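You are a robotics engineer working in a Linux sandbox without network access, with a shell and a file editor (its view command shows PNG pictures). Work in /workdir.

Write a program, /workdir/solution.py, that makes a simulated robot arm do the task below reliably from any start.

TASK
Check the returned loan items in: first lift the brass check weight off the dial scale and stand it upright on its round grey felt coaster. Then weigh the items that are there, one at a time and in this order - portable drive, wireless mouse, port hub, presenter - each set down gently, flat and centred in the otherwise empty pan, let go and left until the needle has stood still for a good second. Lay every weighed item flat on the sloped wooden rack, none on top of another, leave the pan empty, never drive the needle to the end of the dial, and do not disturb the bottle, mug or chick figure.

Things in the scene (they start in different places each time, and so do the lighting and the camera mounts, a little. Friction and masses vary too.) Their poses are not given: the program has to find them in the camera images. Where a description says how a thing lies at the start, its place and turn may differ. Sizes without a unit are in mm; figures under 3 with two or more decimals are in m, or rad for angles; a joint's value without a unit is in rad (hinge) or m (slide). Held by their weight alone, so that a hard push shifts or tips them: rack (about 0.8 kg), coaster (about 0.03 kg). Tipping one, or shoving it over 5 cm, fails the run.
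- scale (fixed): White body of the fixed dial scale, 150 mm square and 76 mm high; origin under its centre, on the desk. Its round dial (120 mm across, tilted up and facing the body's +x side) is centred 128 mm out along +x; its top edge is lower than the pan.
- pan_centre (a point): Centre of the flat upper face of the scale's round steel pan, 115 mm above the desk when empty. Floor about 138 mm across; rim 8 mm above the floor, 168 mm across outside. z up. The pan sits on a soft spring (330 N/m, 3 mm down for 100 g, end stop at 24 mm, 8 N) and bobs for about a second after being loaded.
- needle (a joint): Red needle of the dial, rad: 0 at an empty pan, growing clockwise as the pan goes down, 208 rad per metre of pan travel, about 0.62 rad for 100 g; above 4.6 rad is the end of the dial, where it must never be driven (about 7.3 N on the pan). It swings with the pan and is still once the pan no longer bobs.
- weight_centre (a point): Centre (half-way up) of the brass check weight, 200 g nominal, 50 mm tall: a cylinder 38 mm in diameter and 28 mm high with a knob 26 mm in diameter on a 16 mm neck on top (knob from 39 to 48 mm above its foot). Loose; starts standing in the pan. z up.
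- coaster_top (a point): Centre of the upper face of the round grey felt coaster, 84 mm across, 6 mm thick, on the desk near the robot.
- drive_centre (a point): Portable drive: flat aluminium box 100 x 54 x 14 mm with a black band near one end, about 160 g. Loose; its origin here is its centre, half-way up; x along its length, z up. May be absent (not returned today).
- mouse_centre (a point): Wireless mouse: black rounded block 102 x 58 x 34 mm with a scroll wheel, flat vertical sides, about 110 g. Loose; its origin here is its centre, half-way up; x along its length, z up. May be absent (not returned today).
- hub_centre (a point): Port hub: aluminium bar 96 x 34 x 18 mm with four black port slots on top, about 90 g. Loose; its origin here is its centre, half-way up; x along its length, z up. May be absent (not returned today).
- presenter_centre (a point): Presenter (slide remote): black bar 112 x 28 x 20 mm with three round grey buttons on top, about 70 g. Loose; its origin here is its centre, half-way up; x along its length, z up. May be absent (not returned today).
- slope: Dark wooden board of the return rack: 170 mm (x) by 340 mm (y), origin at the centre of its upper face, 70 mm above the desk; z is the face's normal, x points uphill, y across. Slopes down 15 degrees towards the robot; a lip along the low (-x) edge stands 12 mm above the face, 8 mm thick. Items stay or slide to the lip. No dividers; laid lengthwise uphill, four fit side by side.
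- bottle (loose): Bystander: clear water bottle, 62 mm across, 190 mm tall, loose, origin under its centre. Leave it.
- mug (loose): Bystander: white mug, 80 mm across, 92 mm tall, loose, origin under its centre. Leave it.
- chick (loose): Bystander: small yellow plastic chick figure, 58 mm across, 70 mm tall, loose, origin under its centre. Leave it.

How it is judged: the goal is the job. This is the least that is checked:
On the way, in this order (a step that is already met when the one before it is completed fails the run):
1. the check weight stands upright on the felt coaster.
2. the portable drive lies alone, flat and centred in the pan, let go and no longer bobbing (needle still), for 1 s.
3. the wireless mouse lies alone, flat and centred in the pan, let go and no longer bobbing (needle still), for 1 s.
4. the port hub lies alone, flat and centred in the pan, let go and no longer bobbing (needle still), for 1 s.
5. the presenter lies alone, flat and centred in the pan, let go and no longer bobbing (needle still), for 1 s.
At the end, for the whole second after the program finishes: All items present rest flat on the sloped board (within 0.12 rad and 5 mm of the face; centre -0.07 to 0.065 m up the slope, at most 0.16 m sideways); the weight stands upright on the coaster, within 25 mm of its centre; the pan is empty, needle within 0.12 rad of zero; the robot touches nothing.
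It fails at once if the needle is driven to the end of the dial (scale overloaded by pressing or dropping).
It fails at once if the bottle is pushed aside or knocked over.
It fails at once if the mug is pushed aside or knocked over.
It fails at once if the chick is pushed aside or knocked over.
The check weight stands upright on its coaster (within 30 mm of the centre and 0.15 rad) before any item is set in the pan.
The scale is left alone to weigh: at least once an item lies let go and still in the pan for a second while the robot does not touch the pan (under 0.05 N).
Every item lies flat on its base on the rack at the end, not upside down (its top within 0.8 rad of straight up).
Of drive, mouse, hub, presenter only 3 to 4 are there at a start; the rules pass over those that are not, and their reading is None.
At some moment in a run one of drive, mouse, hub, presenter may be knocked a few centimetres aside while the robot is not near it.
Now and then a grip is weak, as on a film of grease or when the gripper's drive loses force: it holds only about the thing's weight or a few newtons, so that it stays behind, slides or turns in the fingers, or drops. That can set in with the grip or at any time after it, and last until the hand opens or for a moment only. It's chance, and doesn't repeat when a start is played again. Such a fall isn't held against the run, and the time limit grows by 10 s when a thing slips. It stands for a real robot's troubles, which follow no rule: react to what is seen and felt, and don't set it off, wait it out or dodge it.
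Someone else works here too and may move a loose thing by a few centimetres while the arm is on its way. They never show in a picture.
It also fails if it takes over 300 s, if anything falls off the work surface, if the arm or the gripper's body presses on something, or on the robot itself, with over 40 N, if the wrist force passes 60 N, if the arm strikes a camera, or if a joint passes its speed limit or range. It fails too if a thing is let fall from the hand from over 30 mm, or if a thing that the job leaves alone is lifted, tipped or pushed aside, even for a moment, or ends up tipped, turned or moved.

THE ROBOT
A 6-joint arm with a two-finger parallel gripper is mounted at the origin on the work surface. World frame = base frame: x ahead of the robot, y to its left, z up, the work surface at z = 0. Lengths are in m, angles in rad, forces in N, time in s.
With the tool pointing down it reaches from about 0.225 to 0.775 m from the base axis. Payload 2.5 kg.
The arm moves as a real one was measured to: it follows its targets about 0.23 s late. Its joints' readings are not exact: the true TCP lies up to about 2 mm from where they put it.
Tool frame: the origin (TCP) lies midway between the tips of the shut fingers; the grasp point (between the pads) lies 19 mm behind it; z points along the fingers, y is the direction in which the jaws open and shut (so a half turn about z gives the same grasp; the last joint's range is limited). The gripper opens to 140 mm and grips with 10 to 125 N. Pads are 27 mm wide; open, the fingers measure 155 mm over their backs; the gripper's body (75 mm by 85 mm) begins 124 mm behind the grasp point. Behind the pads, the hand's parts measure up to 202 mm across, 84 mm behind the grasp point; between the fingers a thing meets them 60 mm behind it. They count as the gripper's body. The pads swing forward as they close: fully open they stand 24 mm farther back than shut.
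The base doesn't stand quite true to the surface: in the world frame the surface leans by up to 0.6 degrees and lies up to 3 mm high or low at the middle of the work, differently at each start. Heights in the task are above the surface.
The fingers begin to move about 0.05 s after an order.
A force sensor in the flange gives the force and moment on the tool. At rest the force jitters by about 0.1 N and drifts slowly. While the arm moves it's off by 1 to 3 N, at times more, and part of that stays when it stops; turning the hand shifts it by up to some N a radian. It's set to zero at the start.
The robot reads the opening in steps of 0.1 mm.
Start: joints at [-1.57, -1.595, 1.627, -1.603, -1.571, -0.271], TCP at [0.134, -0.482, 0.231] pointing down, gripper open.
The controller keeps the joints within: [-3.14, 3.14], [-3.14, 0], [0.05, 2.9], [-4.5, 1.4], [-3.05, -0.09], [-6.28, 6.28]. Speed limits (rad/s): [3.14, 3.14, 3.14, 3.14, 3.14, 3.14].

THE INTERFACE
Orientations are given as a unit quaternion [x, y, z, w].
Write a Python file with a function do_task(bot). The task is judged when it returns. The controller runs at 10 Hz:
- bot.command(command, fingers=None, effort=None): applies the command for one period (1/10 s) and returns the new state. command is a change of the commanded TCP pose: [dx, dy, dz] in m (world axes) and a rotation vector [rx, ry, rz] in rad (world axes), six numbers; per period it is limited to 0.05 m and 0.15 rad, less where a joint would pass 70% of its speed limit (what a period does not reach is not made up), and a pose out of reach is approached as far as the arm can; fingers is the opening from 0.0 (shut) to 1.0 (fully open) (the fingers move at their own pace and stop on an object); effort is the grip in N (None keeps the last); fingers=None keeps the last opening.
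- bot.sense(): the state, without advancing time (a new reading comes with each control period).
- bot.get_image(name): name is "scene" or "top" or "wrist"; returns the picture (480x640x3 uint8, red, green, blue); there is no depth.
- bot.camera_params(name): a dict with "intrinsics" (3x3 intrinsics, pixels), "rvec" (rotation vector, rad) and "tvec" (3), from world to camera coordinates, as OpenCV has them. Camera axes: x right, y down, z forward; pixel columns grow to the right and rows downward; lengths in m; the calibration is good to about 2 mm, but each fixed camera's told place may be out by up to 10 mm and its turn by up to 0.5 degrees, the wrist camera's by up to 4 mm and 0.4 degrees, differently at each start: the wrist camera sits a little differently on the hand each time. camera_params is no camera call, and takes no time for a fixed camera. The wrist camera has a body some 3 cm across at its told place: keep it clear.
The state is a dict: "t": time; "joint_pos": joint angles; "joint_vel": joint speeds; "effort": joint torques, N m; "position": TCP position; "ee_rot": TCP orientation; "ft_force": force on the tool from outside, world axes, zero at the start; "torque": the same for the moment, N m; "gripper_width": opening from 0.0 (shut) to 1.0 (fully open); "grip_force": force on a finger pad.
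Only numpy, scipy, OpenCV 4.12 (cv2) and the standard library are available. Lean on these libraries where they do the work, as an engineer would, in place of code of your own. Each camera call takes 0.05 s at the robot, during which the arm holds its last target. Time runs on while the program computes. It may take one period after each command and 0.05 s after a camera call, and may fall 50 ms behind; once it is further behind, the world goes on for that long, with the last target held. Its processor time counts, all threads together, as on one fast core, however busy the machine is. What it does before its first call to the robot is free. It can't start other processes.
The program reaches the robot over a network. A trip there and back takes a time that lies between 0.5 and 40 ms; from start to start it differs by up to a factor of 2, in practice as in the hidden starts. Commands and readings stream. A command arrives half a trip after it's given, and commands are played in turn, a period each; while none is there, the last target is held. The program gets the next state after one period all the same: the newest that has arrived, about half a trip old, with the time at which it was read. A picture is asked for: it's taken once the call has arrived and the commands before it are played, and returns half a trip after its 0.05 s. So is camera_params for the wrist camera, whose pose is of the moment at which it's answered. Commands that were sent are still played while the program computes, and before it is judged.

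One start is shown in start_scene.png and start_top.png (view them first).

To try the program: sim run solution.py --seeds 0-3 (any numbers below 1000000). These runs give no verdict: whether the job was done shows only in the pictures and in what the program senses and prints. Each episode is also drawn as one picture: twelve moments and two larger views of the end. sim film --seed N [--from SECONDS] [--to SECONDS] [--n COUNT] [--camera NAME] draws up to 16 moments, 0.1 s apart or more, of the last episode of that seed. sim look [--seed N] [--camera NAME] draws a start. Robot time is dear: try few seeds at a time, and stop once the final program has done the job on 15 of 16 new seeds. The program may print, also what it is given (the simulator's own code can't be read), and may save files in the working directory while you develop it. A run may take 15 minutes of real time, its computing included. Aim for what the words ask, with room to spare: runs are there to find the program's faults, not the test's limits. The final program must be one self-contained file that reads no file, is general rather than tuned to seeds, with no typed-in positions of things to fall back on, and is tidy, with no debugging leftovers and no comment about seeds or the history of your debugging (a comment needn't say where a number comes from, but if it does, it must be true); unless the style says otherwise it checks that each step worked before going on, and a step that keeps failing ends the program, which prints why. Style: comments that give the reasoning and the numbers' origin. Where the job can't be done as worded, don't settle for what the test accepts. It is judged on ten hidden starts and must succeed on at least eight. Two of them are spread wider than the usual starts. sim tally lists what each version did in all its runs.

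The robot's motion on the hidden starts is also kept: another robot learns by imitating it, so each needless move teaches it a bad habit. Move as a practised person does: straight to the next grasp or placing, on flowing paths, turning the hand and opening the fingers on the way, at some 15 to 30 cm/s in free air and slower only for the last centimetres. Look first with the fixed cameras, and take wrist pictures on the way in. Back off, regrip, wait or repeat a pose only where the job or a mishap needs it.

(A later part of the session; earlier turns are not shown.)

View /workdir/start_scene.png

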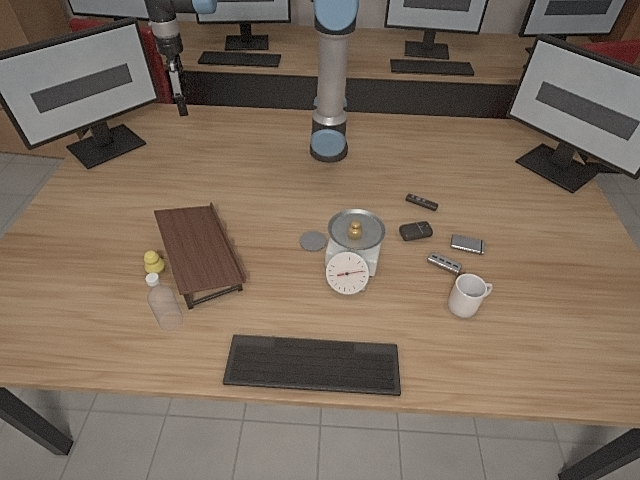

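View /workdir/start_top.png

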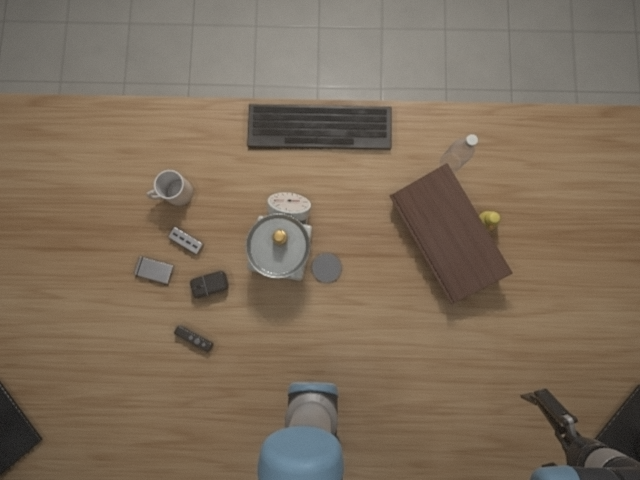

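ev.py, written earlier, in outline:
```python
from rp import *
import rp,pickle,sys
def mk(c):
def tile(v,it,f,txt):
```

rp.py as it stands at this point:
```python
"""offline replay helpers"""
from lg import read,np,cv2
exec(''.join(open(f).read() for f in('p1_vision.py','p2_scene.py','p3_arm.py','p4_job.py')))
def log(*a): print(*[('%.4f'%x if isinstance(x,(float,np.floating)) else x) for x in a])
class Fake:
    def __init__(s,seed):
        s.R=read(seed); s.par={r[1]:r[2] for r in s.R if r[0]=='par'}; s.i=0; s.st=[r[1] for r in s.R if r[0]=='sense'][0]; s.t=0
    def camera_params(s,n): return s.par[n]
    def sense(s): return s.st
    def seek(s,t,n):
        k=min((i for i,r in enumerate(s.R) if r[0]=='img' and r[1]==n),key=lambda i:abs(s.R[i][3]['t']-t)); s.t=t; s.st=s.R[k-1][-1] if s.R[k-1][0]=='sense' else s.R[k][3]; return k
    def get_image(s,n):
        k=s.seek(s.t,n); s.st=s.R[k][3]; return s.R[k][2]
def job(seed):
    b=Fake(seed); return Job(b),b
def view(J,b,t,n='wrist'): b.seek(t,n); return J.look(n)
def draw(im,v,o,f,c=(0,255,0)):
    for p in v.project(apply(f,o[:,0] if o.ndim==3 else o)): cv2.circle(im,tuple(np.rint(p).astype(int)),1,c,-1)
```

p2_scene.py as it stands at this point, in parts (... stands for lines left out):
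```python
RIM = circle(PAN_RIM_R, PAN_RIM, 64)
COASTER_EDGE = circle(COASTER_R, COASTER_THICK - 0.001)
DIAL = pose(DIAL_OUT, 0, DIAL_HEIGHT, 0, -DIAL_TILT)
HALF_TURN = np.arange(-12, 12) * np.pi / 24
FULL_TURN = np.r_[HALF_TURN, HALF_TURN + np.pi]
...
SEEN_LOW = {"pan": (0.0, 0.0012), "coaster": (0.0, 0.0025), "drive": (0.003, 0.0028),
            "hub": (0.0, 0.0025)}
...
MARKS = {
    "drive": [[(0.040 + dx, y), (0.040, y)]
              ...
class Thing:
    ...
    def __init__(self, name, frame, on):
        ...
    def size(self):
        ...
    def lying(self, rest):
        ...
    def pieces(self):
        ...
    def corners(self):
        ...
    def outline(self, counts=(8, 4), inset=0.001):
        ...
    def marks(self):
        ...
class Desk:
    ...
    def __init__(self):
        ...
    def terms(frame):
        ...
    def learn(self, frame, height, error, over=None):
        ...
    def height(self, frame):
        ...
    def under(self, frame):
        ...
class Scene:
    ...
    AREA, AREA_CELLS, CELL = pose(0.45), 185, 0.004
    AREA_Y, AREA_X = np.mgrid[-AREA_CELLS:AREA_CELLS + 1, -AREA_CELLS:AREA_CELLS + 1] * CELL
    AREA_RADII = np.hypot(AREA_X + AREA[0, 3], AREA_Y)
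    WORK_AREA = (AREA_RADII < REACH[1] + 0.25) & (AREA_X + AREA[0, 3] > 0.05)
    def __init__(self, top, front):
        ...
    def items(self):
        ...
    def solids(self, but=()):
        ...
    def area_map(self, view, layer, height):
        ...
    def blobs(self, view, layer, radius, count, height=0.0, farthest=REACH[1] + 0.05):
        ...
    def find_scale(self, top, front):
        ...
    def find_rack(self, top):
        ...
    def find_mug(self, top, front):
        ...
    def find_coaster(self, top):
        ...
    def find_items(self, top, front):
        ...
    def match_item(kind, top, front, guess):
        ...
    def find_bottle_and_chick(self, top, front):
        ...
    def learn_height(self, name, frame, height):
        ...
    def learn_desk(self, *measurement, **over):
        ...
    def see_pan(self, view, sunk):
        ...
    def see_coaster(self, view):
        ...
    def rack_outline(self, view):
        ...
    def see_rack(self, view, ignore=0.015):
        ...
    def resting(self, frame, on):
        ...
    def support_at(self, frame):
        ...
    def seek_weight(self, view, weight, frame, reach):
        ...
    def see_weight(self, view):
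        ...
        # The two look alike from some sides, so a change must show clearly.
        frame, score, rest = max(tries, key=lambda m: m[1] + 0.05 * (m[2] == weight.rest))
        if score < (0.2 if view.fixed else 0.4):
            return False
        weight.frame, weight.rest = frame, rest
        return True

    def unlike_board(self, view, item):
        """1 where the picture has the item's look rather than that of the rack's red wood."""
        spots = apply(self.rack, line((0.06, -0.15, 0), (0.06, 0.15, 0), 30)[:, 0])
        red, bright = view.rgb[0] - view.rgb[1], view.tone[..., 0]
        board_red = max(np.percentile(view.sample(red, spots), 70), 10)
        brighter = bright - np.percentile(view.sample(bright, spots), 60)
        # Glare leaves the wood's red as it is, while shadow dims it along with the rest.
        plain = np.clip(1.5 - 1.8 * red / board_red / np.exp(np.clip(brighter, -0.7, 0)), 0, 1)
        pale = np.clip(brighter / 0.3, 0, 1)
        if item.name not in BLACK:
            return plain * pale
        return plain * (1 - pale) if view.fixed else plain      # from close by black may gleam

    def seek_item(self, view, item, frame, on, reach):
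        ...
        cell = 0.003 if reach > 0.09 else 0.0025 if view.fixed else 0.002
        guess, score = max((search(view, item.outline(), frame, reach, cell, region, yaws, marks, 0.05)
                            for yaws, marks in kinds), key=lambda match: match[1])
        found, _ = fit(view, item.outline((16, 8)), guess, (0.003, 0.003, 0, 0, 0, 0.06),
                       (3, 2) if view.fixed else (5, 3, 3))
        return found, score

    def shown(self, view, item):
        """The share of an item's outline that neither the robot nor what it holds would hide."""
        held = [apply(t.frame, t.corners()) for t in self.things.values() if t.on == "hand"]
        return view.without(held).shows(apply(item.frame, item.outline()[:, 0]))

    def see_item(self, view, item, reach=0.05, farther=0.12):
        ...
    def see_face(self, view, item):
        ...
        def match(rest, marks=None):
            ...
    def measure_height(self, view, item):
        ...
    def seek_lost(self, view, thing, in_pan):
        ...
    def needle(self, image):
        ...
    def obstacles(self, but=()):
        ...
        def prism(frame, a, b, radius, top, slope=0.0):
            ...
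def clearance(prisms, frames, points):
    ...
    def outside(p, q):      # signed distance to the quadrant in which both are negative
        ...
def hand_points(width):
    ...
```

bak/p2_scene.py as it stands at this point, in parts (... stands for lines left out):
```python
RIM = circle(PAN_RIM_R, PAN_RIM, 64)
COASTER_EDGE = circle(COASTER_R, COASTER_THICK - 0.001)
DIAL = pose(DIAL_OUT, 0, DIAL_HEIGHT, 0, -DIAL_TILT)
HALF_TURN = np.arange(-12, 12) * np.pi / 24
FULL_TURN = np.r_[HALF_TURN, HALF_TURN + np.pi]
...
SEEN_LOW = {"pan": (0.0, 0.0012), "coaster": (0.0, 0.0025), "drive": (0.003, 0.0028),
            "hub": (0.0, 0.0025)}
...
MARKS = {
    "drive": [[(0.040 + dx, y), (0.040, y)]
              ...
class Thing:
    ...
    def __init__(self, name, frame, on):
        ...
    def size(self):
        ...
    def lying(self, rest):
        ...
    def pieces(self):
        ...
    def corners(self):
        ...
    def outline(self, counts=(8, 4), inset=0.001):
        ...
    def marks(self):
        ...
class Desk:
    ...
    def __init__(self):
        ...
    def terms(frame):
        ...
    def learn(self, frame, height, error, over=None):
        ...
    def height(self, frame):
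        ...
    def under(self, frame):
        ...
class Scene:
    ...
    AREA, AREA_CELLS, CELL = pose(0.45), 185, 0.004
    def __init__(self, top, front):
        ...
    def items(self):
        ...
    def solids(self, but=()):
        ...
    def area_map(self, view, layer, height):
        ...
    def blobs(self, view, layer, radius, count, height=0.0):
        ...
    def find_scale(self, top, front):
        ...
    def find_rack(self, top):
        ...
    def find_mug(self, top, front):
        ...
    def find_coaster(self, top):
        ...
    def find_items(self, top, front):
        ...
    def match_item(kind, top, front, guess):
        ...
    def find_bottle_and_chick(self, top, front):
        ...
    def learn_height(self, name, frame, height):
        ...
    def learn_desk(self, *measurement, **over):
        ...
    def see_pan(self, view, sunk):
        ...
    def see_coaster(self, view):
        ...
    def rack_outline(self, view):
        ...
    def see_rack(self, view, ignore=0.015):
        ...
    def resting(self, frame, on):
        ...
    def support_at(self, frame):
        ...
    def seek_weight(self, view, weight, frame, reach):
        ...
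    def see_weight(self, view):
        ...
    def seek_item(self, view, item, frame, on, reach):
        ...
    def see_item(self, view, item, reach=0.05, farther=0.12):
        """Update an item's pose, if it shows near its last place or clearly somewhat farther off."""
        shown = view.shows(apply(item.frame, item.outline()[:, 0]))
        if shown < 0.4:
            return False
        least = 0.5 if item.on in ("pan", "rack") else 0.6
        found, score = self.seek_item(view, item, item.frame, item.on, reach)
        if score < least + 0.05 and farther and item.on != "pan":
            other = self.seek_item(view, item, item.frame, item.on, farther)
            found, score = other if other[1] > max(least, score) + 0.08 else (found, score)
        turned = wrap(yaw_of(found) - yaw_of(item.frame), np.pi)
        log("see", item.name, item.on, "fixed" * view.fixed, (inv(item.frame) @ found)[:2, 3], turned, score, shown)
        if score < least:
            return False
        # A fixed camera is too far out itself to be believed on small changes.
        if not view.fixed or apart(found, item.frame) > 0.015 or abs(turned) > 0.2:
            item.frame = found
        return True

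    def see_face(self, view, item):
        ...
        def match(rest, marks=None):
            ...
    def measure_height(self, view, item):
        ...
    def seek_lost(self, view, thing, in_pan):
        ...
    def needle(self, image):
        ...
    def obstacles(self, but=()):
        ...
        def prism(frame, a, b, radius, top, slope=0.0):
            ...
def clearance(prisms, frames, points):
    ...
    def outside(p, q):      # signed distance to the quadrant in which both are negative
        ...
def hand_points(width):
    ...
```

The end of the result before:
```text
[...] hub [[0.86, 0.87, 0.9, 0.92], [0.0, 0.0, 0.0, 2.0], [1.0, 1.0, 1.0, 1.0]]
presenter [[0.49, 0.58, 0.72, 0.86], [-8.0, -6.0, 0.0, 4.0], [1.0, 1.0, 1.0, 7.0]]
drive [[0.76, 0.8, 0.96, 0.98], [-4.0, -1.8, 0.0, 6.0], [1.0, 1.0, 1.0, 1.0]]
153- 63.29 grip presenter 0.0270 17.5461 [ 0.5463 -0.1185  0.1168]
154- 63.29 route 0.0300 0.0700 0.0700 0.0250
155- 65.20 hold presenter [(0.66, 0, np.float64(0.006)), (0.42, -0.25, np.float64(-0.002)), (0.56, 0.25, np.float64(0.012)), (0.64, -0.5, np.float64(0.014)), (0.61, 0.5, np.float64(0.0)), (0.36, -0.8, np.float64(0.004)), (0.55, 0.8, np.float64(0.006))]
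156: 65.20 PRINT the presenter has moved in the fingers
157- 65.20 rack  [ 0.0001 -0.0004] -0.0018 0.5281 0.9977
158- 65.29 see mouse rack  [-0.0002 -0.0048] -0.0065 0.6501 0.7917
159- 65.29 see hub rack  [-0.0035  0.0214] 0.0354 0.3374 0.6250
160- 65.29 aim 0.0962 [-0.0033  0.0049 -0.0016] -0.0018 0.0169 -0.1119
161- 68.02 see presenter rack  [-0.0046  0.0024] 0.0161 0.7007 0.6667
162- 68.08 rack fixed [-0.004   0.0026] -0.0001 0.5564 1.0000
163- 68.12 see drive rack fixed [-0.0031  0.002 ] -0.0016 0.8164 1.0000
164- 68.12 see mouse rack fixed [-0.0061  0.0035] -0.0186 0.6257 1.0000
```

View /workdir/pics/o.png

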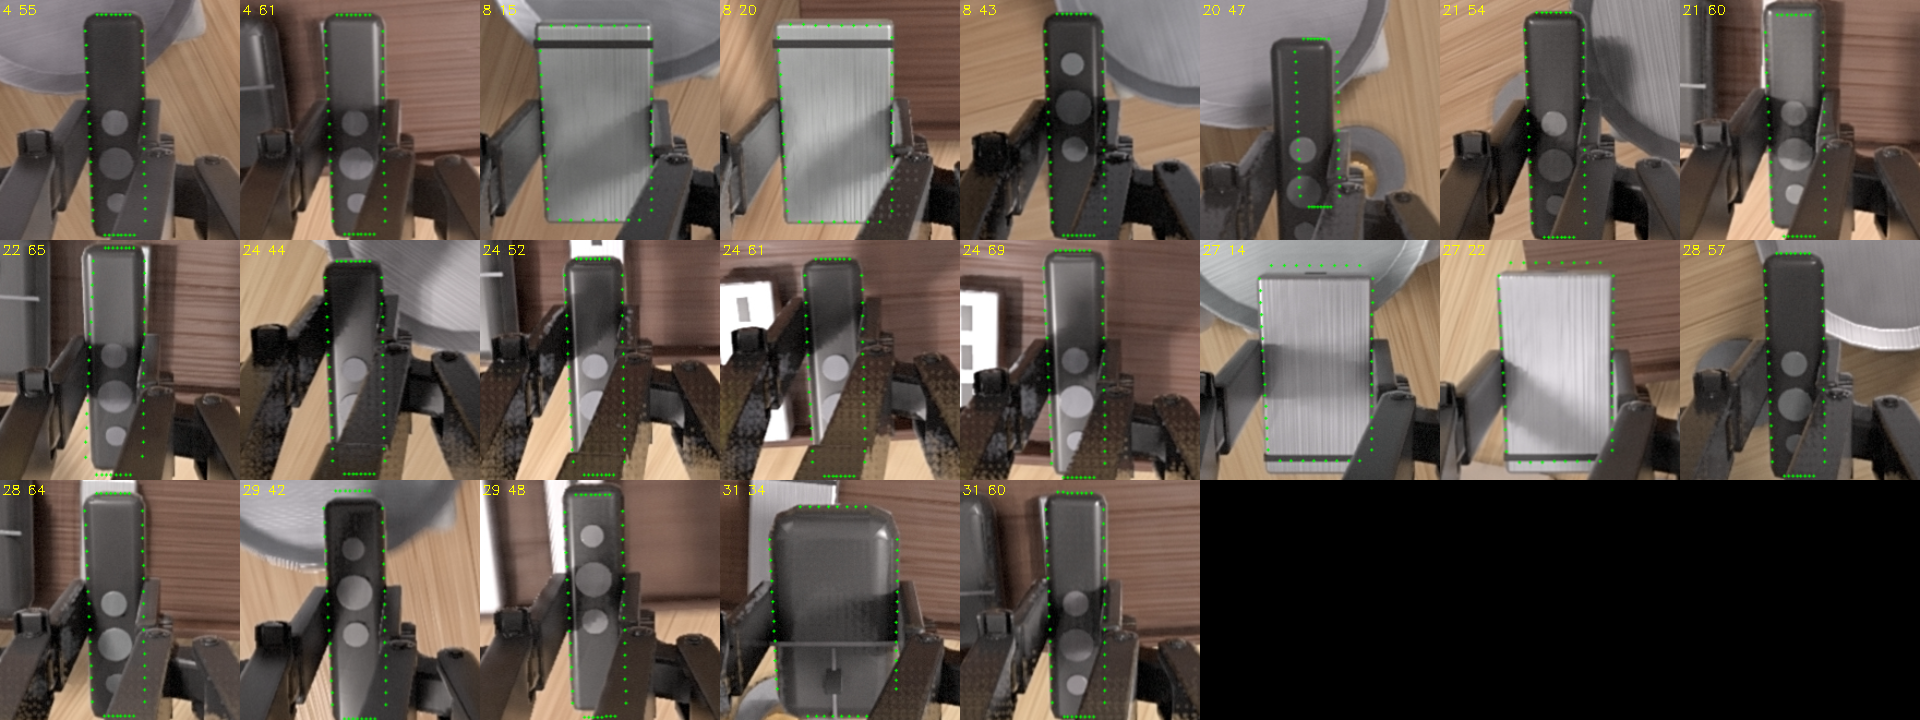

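```bash
cd /workdir && grep -n -A8 "see presenter desk  " logs/s20.txt | cut -c1-200 | tail -14; cat > evd.py <<'E'
from ev import *
ims=[]
for name in ITEMS:
  D=[]
  for c in cases:
    if (c['kind'],c['fixed'],c['name'])!=('desk',False,name): continue
    v=mk(c); S=c['S']; it=S.things[name]
    f,s=S.seek_item(v,it,it.frame,'desk',0.05)
    vv=v.without(S.solids(but=(name,'desk')))
    g,sh=fit(vv,it.outline((16,8),inset=0.0005),f,(0.003,0.003,0,0,0,0.06),(7,4,3),vv.grey)
    d=(inv(f)@g)[:2,3]*1000; D.append(d)
    im=v.image.copy(); draw(im,v,it.outline((16,8)),f,(255,0,0)); v2=copy.copy(v); v2.image=im
    ims.append((-np.hypot(*d),tile(v2,it,g,'%d %.0f %.2f %.0f %.0f'%(c['seed'],c['t'],sh,*d))))
  print(name,np.abs(D).mean(0))
ims=[cv2.resize(i[1],None,fx=1,fy=1) for i in sorted(ims,key=lambda o:o[0])][:12]
cv2.imwrite('pics/o.png',cv2.resize(np.vstack([np.hstack(ims[i:i+4]) for i in (0,4,8)]),None,fx=2,fy=2)[...,::-1])
E
python3 evd.py
```

View /workdir/pics/o.png

```text
94- 39.60 grip presenter 0.1114 15.6449 [ 0.6037  0.3227 -0.0096]
95- 39.60 route 0.0800 0.1600 0.0700 0.0300
96- 42.50 route 0.0280 0.0680 0.0564 0.0380
97: 44.06 see presenter desk  [-0.002  -0.0005] -0.0064 0.9542 0.9583
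98- 44.06 aim 0.1176 [0.0008 0.0019 0.    ] -0.0064 0.0947 (0, np.float64(0.0), 0.012)
99: 44.33 see presenter desk  [-0.0003 -0.0001] -0.0089 0.9833 1.0000
100- 44.33 aim 0.0721 [0.0001 0.0003 0.    ] -0.0089 0.0947 (0, np.float64(0.0), 0.012)
101- 45.73 grip presenter 0.0273 13.8511 [0.4574 0.2515 0.0041]
102- 45.73 route 0.0320 0.0800 0.0700 0.0370
103- 47.39 hold presenter [(0.69, 0, np.float64(0.004)), (0.54, -0.25, np.float64(0.004)), (0.56, 0.25, np.float64(0.002)), (0.46, -0.5, np.float64(0.016)), (0.53, 0.5, np.float64(0.002)), (0.36, -0.8
104- 47.39 aim 0.1058 [0. 0. 0.] 0.0000 0.0150 None
105- 47.96 needle -0.0007 0.0365 0.0170 -0.1216
106- 48.12 needle -0.0012 0.0240 0.0110 -0.5793
107- 48.27 needle -0.0010 0.0155 0.0050 -0.4657
drive [1.0574 0.2382]
mouse [0.5704 0.6513]
hub [0.4316 0.1727]
presenter [0.8541 0.8992]
```

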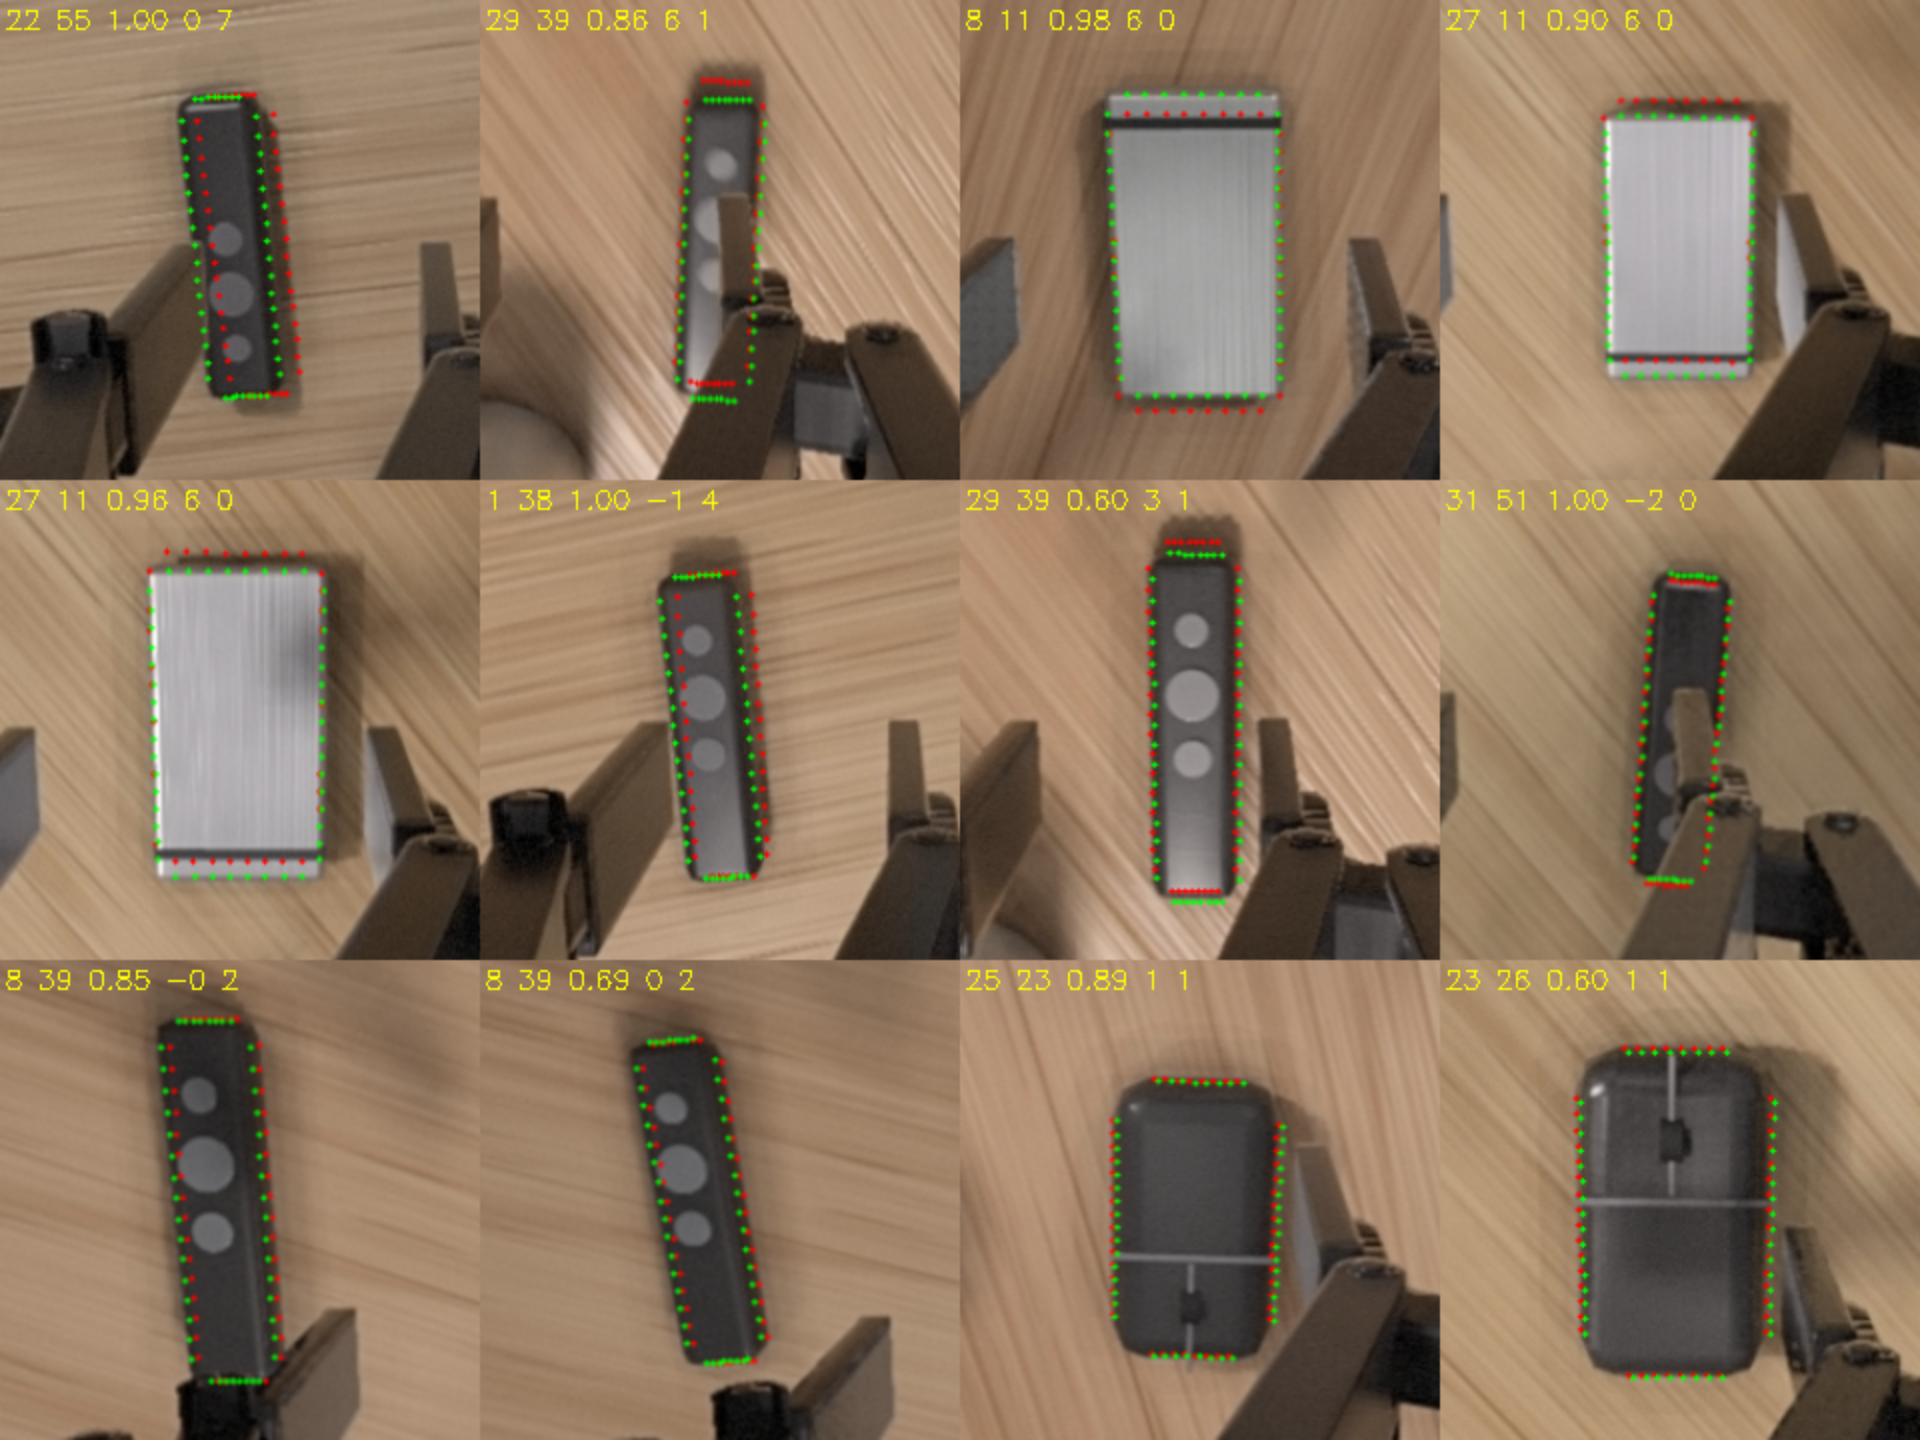

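```bash
cd /workdir && python3 - <<'E'
s=open('p2_scene.py').read()
a=s.index("    def unlike_board"); b=s.index("    def shown(")
s=s[:a]+'''    def against_board(self, view):
        """Two layers: 1 where the picture lacks the red of the rack's wood, and where it is paler."""
        spots = apply(self.rack, line((0.06, -0.15, 0), (0.06, 0.15, 0), 30)[:, 0])
        red, bright = view.rgb[0] - view.rgb[1], view.tone[..., 0]
        red = red / max(float(np.percentile(view.sample(red, spots), 70)), 10)
        bright = bright - float(np.percentile(view.sample(bright, spots), 60))
        # Glare leaves the wood's red as it is, while shadow dims it along with the rest.
        red /= np.exp(np.clip(bright, -0.7, 0))
        return np.clip(1.5 - 1.8 * red, 0, 1), np.clip(bright / 0.3, 0, 1)

    def seek_item(self, view, item, frame, on, reach):
        """Best pose and score for an item lying near `frame` on the given support."""
        view, black = view.without(self.solids(but=(item.name, on))), item.name in BLACK
        if on == "pan":
            # Colour tells nothing on steel, but the black items are darker.
            steel = np.median(view.sample(view.tone, apply(self.pan, circle(0.06)[:, 0]))[:, 0])
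            colour, region = None, 0.4 + (steel - view.tone[..., 0]) / 0.5 if black else None
        elif on == "rack":
            colour, pale = self.against_board(view)
            region = colour * (1 - pale * view.fixed if black else pale)    # black gleams from near
        else:
            colour, region = view.grey, view.not_desk
        # On the desk colour is enough. Elsewhere the marks help, if they are up and seen from near.
        marked = on in ("pan", "rack") and item.rest == "base" and not view.fixed
        kinds = [(FULL_TURN, item.marks())] * marked + [(HALF_TURN, None)] * (item.fell or not marked)
        cell = 0.003 if reach > 0.09 else 0.0025 if view.fixed else 0.002
        guess, score = max((search(view, item.outline(), frame, reach, cell, region, yaws, marks, 0.05)
                            for yaws, marks in kinds), key=lambda match: match[1])
        # Edges in colour are not misled by shadows or the drive's band, but are blurred from afar.
        reaches, layer = ((3, 2), None) if view.fixed else ((5 if on == "pan" else 7, 4, 3), colour)
        found, _ = fit(view, item.outline((16, 8)), guess, (0.003, 0.003, 0, 0, 0, 0.06), reaches, layer)
        return found, score

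'''+s[b:]
s=s.replace('''        least = 0.5 if item.on in ("pan", "rack") else 0.6
''','''        # From afar a black item hardly stands out from the dark board, but nothing else there does.
        least = {"pan": 0.5, "rack": 0.34 if view.fixed else 0.5}.get(item.on, 0.6)
''').replace("score < least + 0.05 and farther","score < max(least, 0.5) + 0.05 and farther")
open('p2_scene.py','w').write(s)
E
python3 ev.py pan,rack,rackf; sim film --seed 26 --from 52 --to 66 --n 8 --camera top
```

View /workdir/pics/o.png

```text
pan False drive 12 score [0.89 0.9  0.95] dx [-6. -5. -1.  0.  6.] dy [-0.  0.  1.] absent []
pan False mouse 13 score [0.8  0.81 0.87] dx [-2. -2. -0.  0.  0.] dy [-2. -0.  0.] absent []
pan False hub 14 score [0.82 0.88 0.92] dx [-1. -1. -0.  1.  2.] dy [0. 0. 1.] absent []
pan False presenter 14 score [0.61 0.77 0.86] dx [-4. -1. -0.  0.  1.] dy [-2.  0.  0.] absent []
rack False drive 31 score [0.48 0.63 0.8 ] dx [-10.  -6.  -4.   8.  10.] dy [-4.  2.  8.] absent [0.42 0.42]
rack False mouse 35 score [0.47 0.54 0.73] dx [-6. -6. -4. -0.  1.] dy [-24.   1.   3.] absent [0.31 0.32]
rack False hub 23 score [0.41 0.53 0.82] dx [-11.  -6.  -3.  -0.   1.] dy [-11.   2.   4.] absent [0.36 0.45]
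rack False presenter 19 score [0.51 0.71 0.86] dx [-13.  -6.  -4.   1.   2.] dy [-3.  1.  2.] absent [0.23 0.34]
rack True drive 27 score [0.54 0.65 1.  ] dx [-14. -12.  -4.   0.   3.] dy [-33.   1.  16.] absent [0.14 0.22]
rack True mouse 29 score [0.36 0.42 0.59] dx [-15. -14.  -5.   1.   6.] dy [-3.  3.  7.] absent [0.13 0.21]
rack True hub 12 score [0.61 0.67 0.96] dx [-15. -12.  -5.  -1.   1.] dy [-3. -1.  5.] absent [0.11 0.28]
picture: /workdir/pics/part_3_26.png
```

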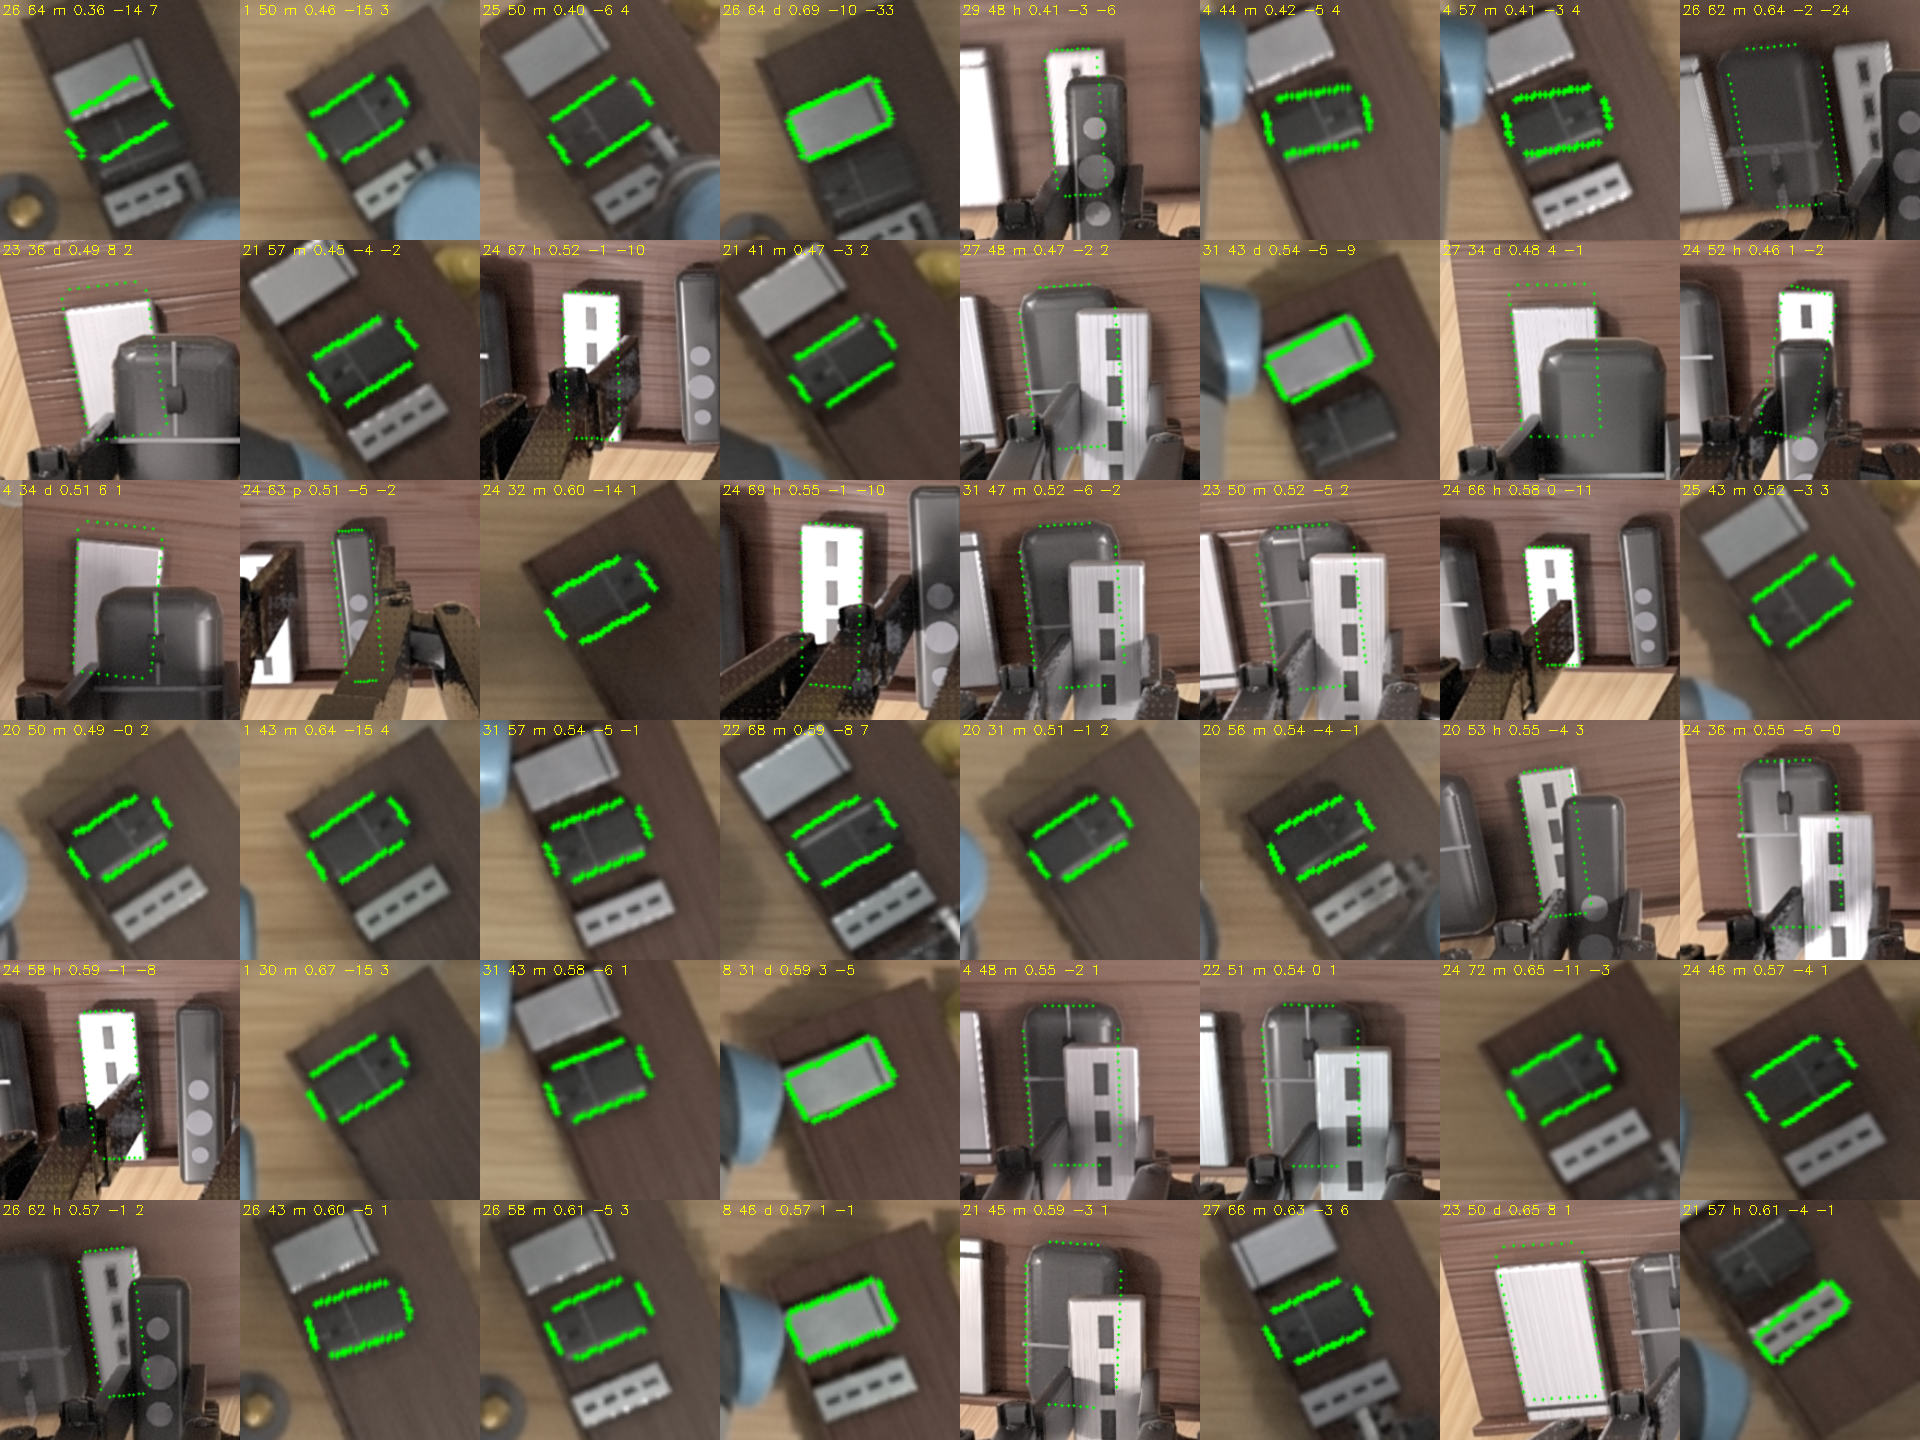

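```bash
cd /workdir && python3 - <<'E'
s=open('p2_scene.py').read()
s=s.replace('''        # On the desk colour is enough. Elsewhere the marks help, if they are up and seen from near.
        marked = on in ("pan", "rack") and item.rest == "base" and not view.fixed
''','''        # Where the item stands out little, its marks help, if they are up and seen from near.
        marked = (on == "pan" or on == "rack" and black) and item.rest == "base" and not view.fixed
''')
open('p2_scene.py','w').write(s)
E
python3 ev.py rack; grep -A3 "^seed" run.log | cut -c1-260 | head -70
```

View /workdir/pics/part_3_26.png

```text
rack False drive 31 score [0.54 0.57 0.83] dx [-10.  -9.  -4.   2.   8.] dy [-4.  2.  8.] absent [0.27 0.29]
rack False mouse 35 score [0.47 0.54 0.73] dx [-6. -6. -4. -0.  1.] dy [-24.   1.   3.] absent [0.31 0.32]
rack False hub 23 score [0.51 0.56 0.74] dx [-11.  -6.  -3.  -0.   1.] dy [-11.   2.   4.] absent [0.25 0.27]
rack False presenter 19 score [0.51 0.71 0.86] dx [-13.  -6.  -4.   1.   2.] dy [-3.  1.  2.] absent [0.23 0.34]
seed 20: ran (57.35 s, 1.02 s of it while the program computed)
  peaks (forces smoothed over 0.04 s; joint_speed as a share of its limit): {'wrist_N': 4.23, 'joint_speed': 0.36}; upsets: ['coaster was moved 26 mm at 3.4 s']
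  printed:
    KEY 18101748
--
seed 21: ran (64.28 s, 1.57 s of it while the program computed)
  peaks (forces smoothed over 0.04 s; joint_speed as a share of its limit): {'wrist_N': 5.97, 'joint_speed': 0.2}; upsets: ['drive knocked at 47.7 s']
  printed:
    KEY 17948679
--
seed 22: ran (69.48 s, 2.54 s of it while the program computed)
  peaks (forces smoothed over 0.04 s; joint_speed as a share of its limit): {'wrist_N': 5.22, 'joint_speed': 0.24}
  printed:
    KEY 17339286
--
seed 23: ran (66.52 s, 2.01 s of it while the program computed)
  peaks (forces smoothed over 0.04 s; joint_speed as a share of its limit): {'wrist_N': 5.06, 'joint_speed': 0.41}; upsets: ['coaster was moved 27 mm at 2.6 s', 'presenter knocked at 36.3 s']
  printed:
    KEY 18015611
--
seed 24: ran (73.1 s, 2.68 s of it while the program computed)
  peaks (forces smoothed over 0.04 s; joint_speed as a share of its limit): {'wrist_N': 19.78, 'joint_speed': 0.46}; upsets: ['coaster was moved 35 mm at 4.4 s', 'hub knocked at 38.7 s']
  printed:
    KEY 17521194
--
seed 25: ran (50.93 s, 1.48 s of it while the program computed)
  peaks (forces smoothed over 0.04 s; joint_speed as a share of its limit): {'wrist_N': 3.78, 'joint_speed': 0.27}
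  printed:
    KEY 17640831
--
seed 26: ran (65.66 s, 0.87 s of it while the program computed)
  peaks (forces smoothed over 0.04 s; joint_speed as a share of its limit): {'wrist_N': 14.42, 'joint_speed': 0.38}; upsets: ['drive knocked at 60.2 s']
  printed:
    KEY 17813152
--
seed 27: ran (67.28 s, 2.3 s of it while the program computed)
  peaks (forces smoothed over 0.04 s; joint_speed as a share of its limit): {'wrist_N': 10.6, 'joint_speed': 0.41}; upsets: ['coaster was moved 32 mm at 2.9 s']
  printed:
    KEY 17818153
--
seed 28: ran (67.94 s, 0.67 s of it while the program computed)
  peaks (forces smoothed over 0.04 s; joint_speed as a share of its limit): {'wrist_N': 5.78, 'joint_speed': 0.22}; upsets: ['hub knocked at 33.1 s']
  printed:
    KEY 17844708
--
seed 29: ran (52.18 s, 0.78 s of it while the program computed)
  peaks (forces smoothed over 0.04 s; joint_speed as a share of its limit): {'wrist_N': 8.11, 'joint_speed': 0.38}; upsets: ['hub knocked at 36.8 s']
  printed:
    KEY 17475197
--
seed 30: ran (1.84 s, 0.36 s of it while the program computed)
  peaks (forces smoothed over 0.04 s; joint_speed as a share of its limit): {'wrist_N': 0.03, 'joint_speed': 0.0}
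  printed:
    KEY 17420098
--
seed 31: ran (64.68 s, 1.23 s of it while the program computed)
  peaks (forces smoothed over 0.04 s; joint_speed as a share of its limit): {'wrist_N': 5.1, 'joint_speed': 0.44}; upsets: ['coaster was moved 18 mm at 4.4 s', 'presenter knocked at 40.0 s']
  printed:
    KEY 18165378
--
seed 20 drawn, picture: /workdir/pics/film_49_20.png
seed 21 drawn, picture: /workdir/pics/film_49_21.png
seed 22 drawn, picture: /workdir/pics/film_49_22.png
seed 23 drawn, picture: /workdir/pics/film_49_23.png
seed 24 drawn, picture: /workdir/pics/film_49_24.png
seed 25 drawn, picture: /workdir/pics/film_49_25.png
seed 26 drawn, picture: /workdir/pics/film_49_26.png
seed 27 drawn, picture: /workdir/pics/film_49_27.png
seed 28 drawn, picture: /workdir/pics/film_49_28.png
seed 29 drawn, picture: /workdir/pics/film_49_29.png
```

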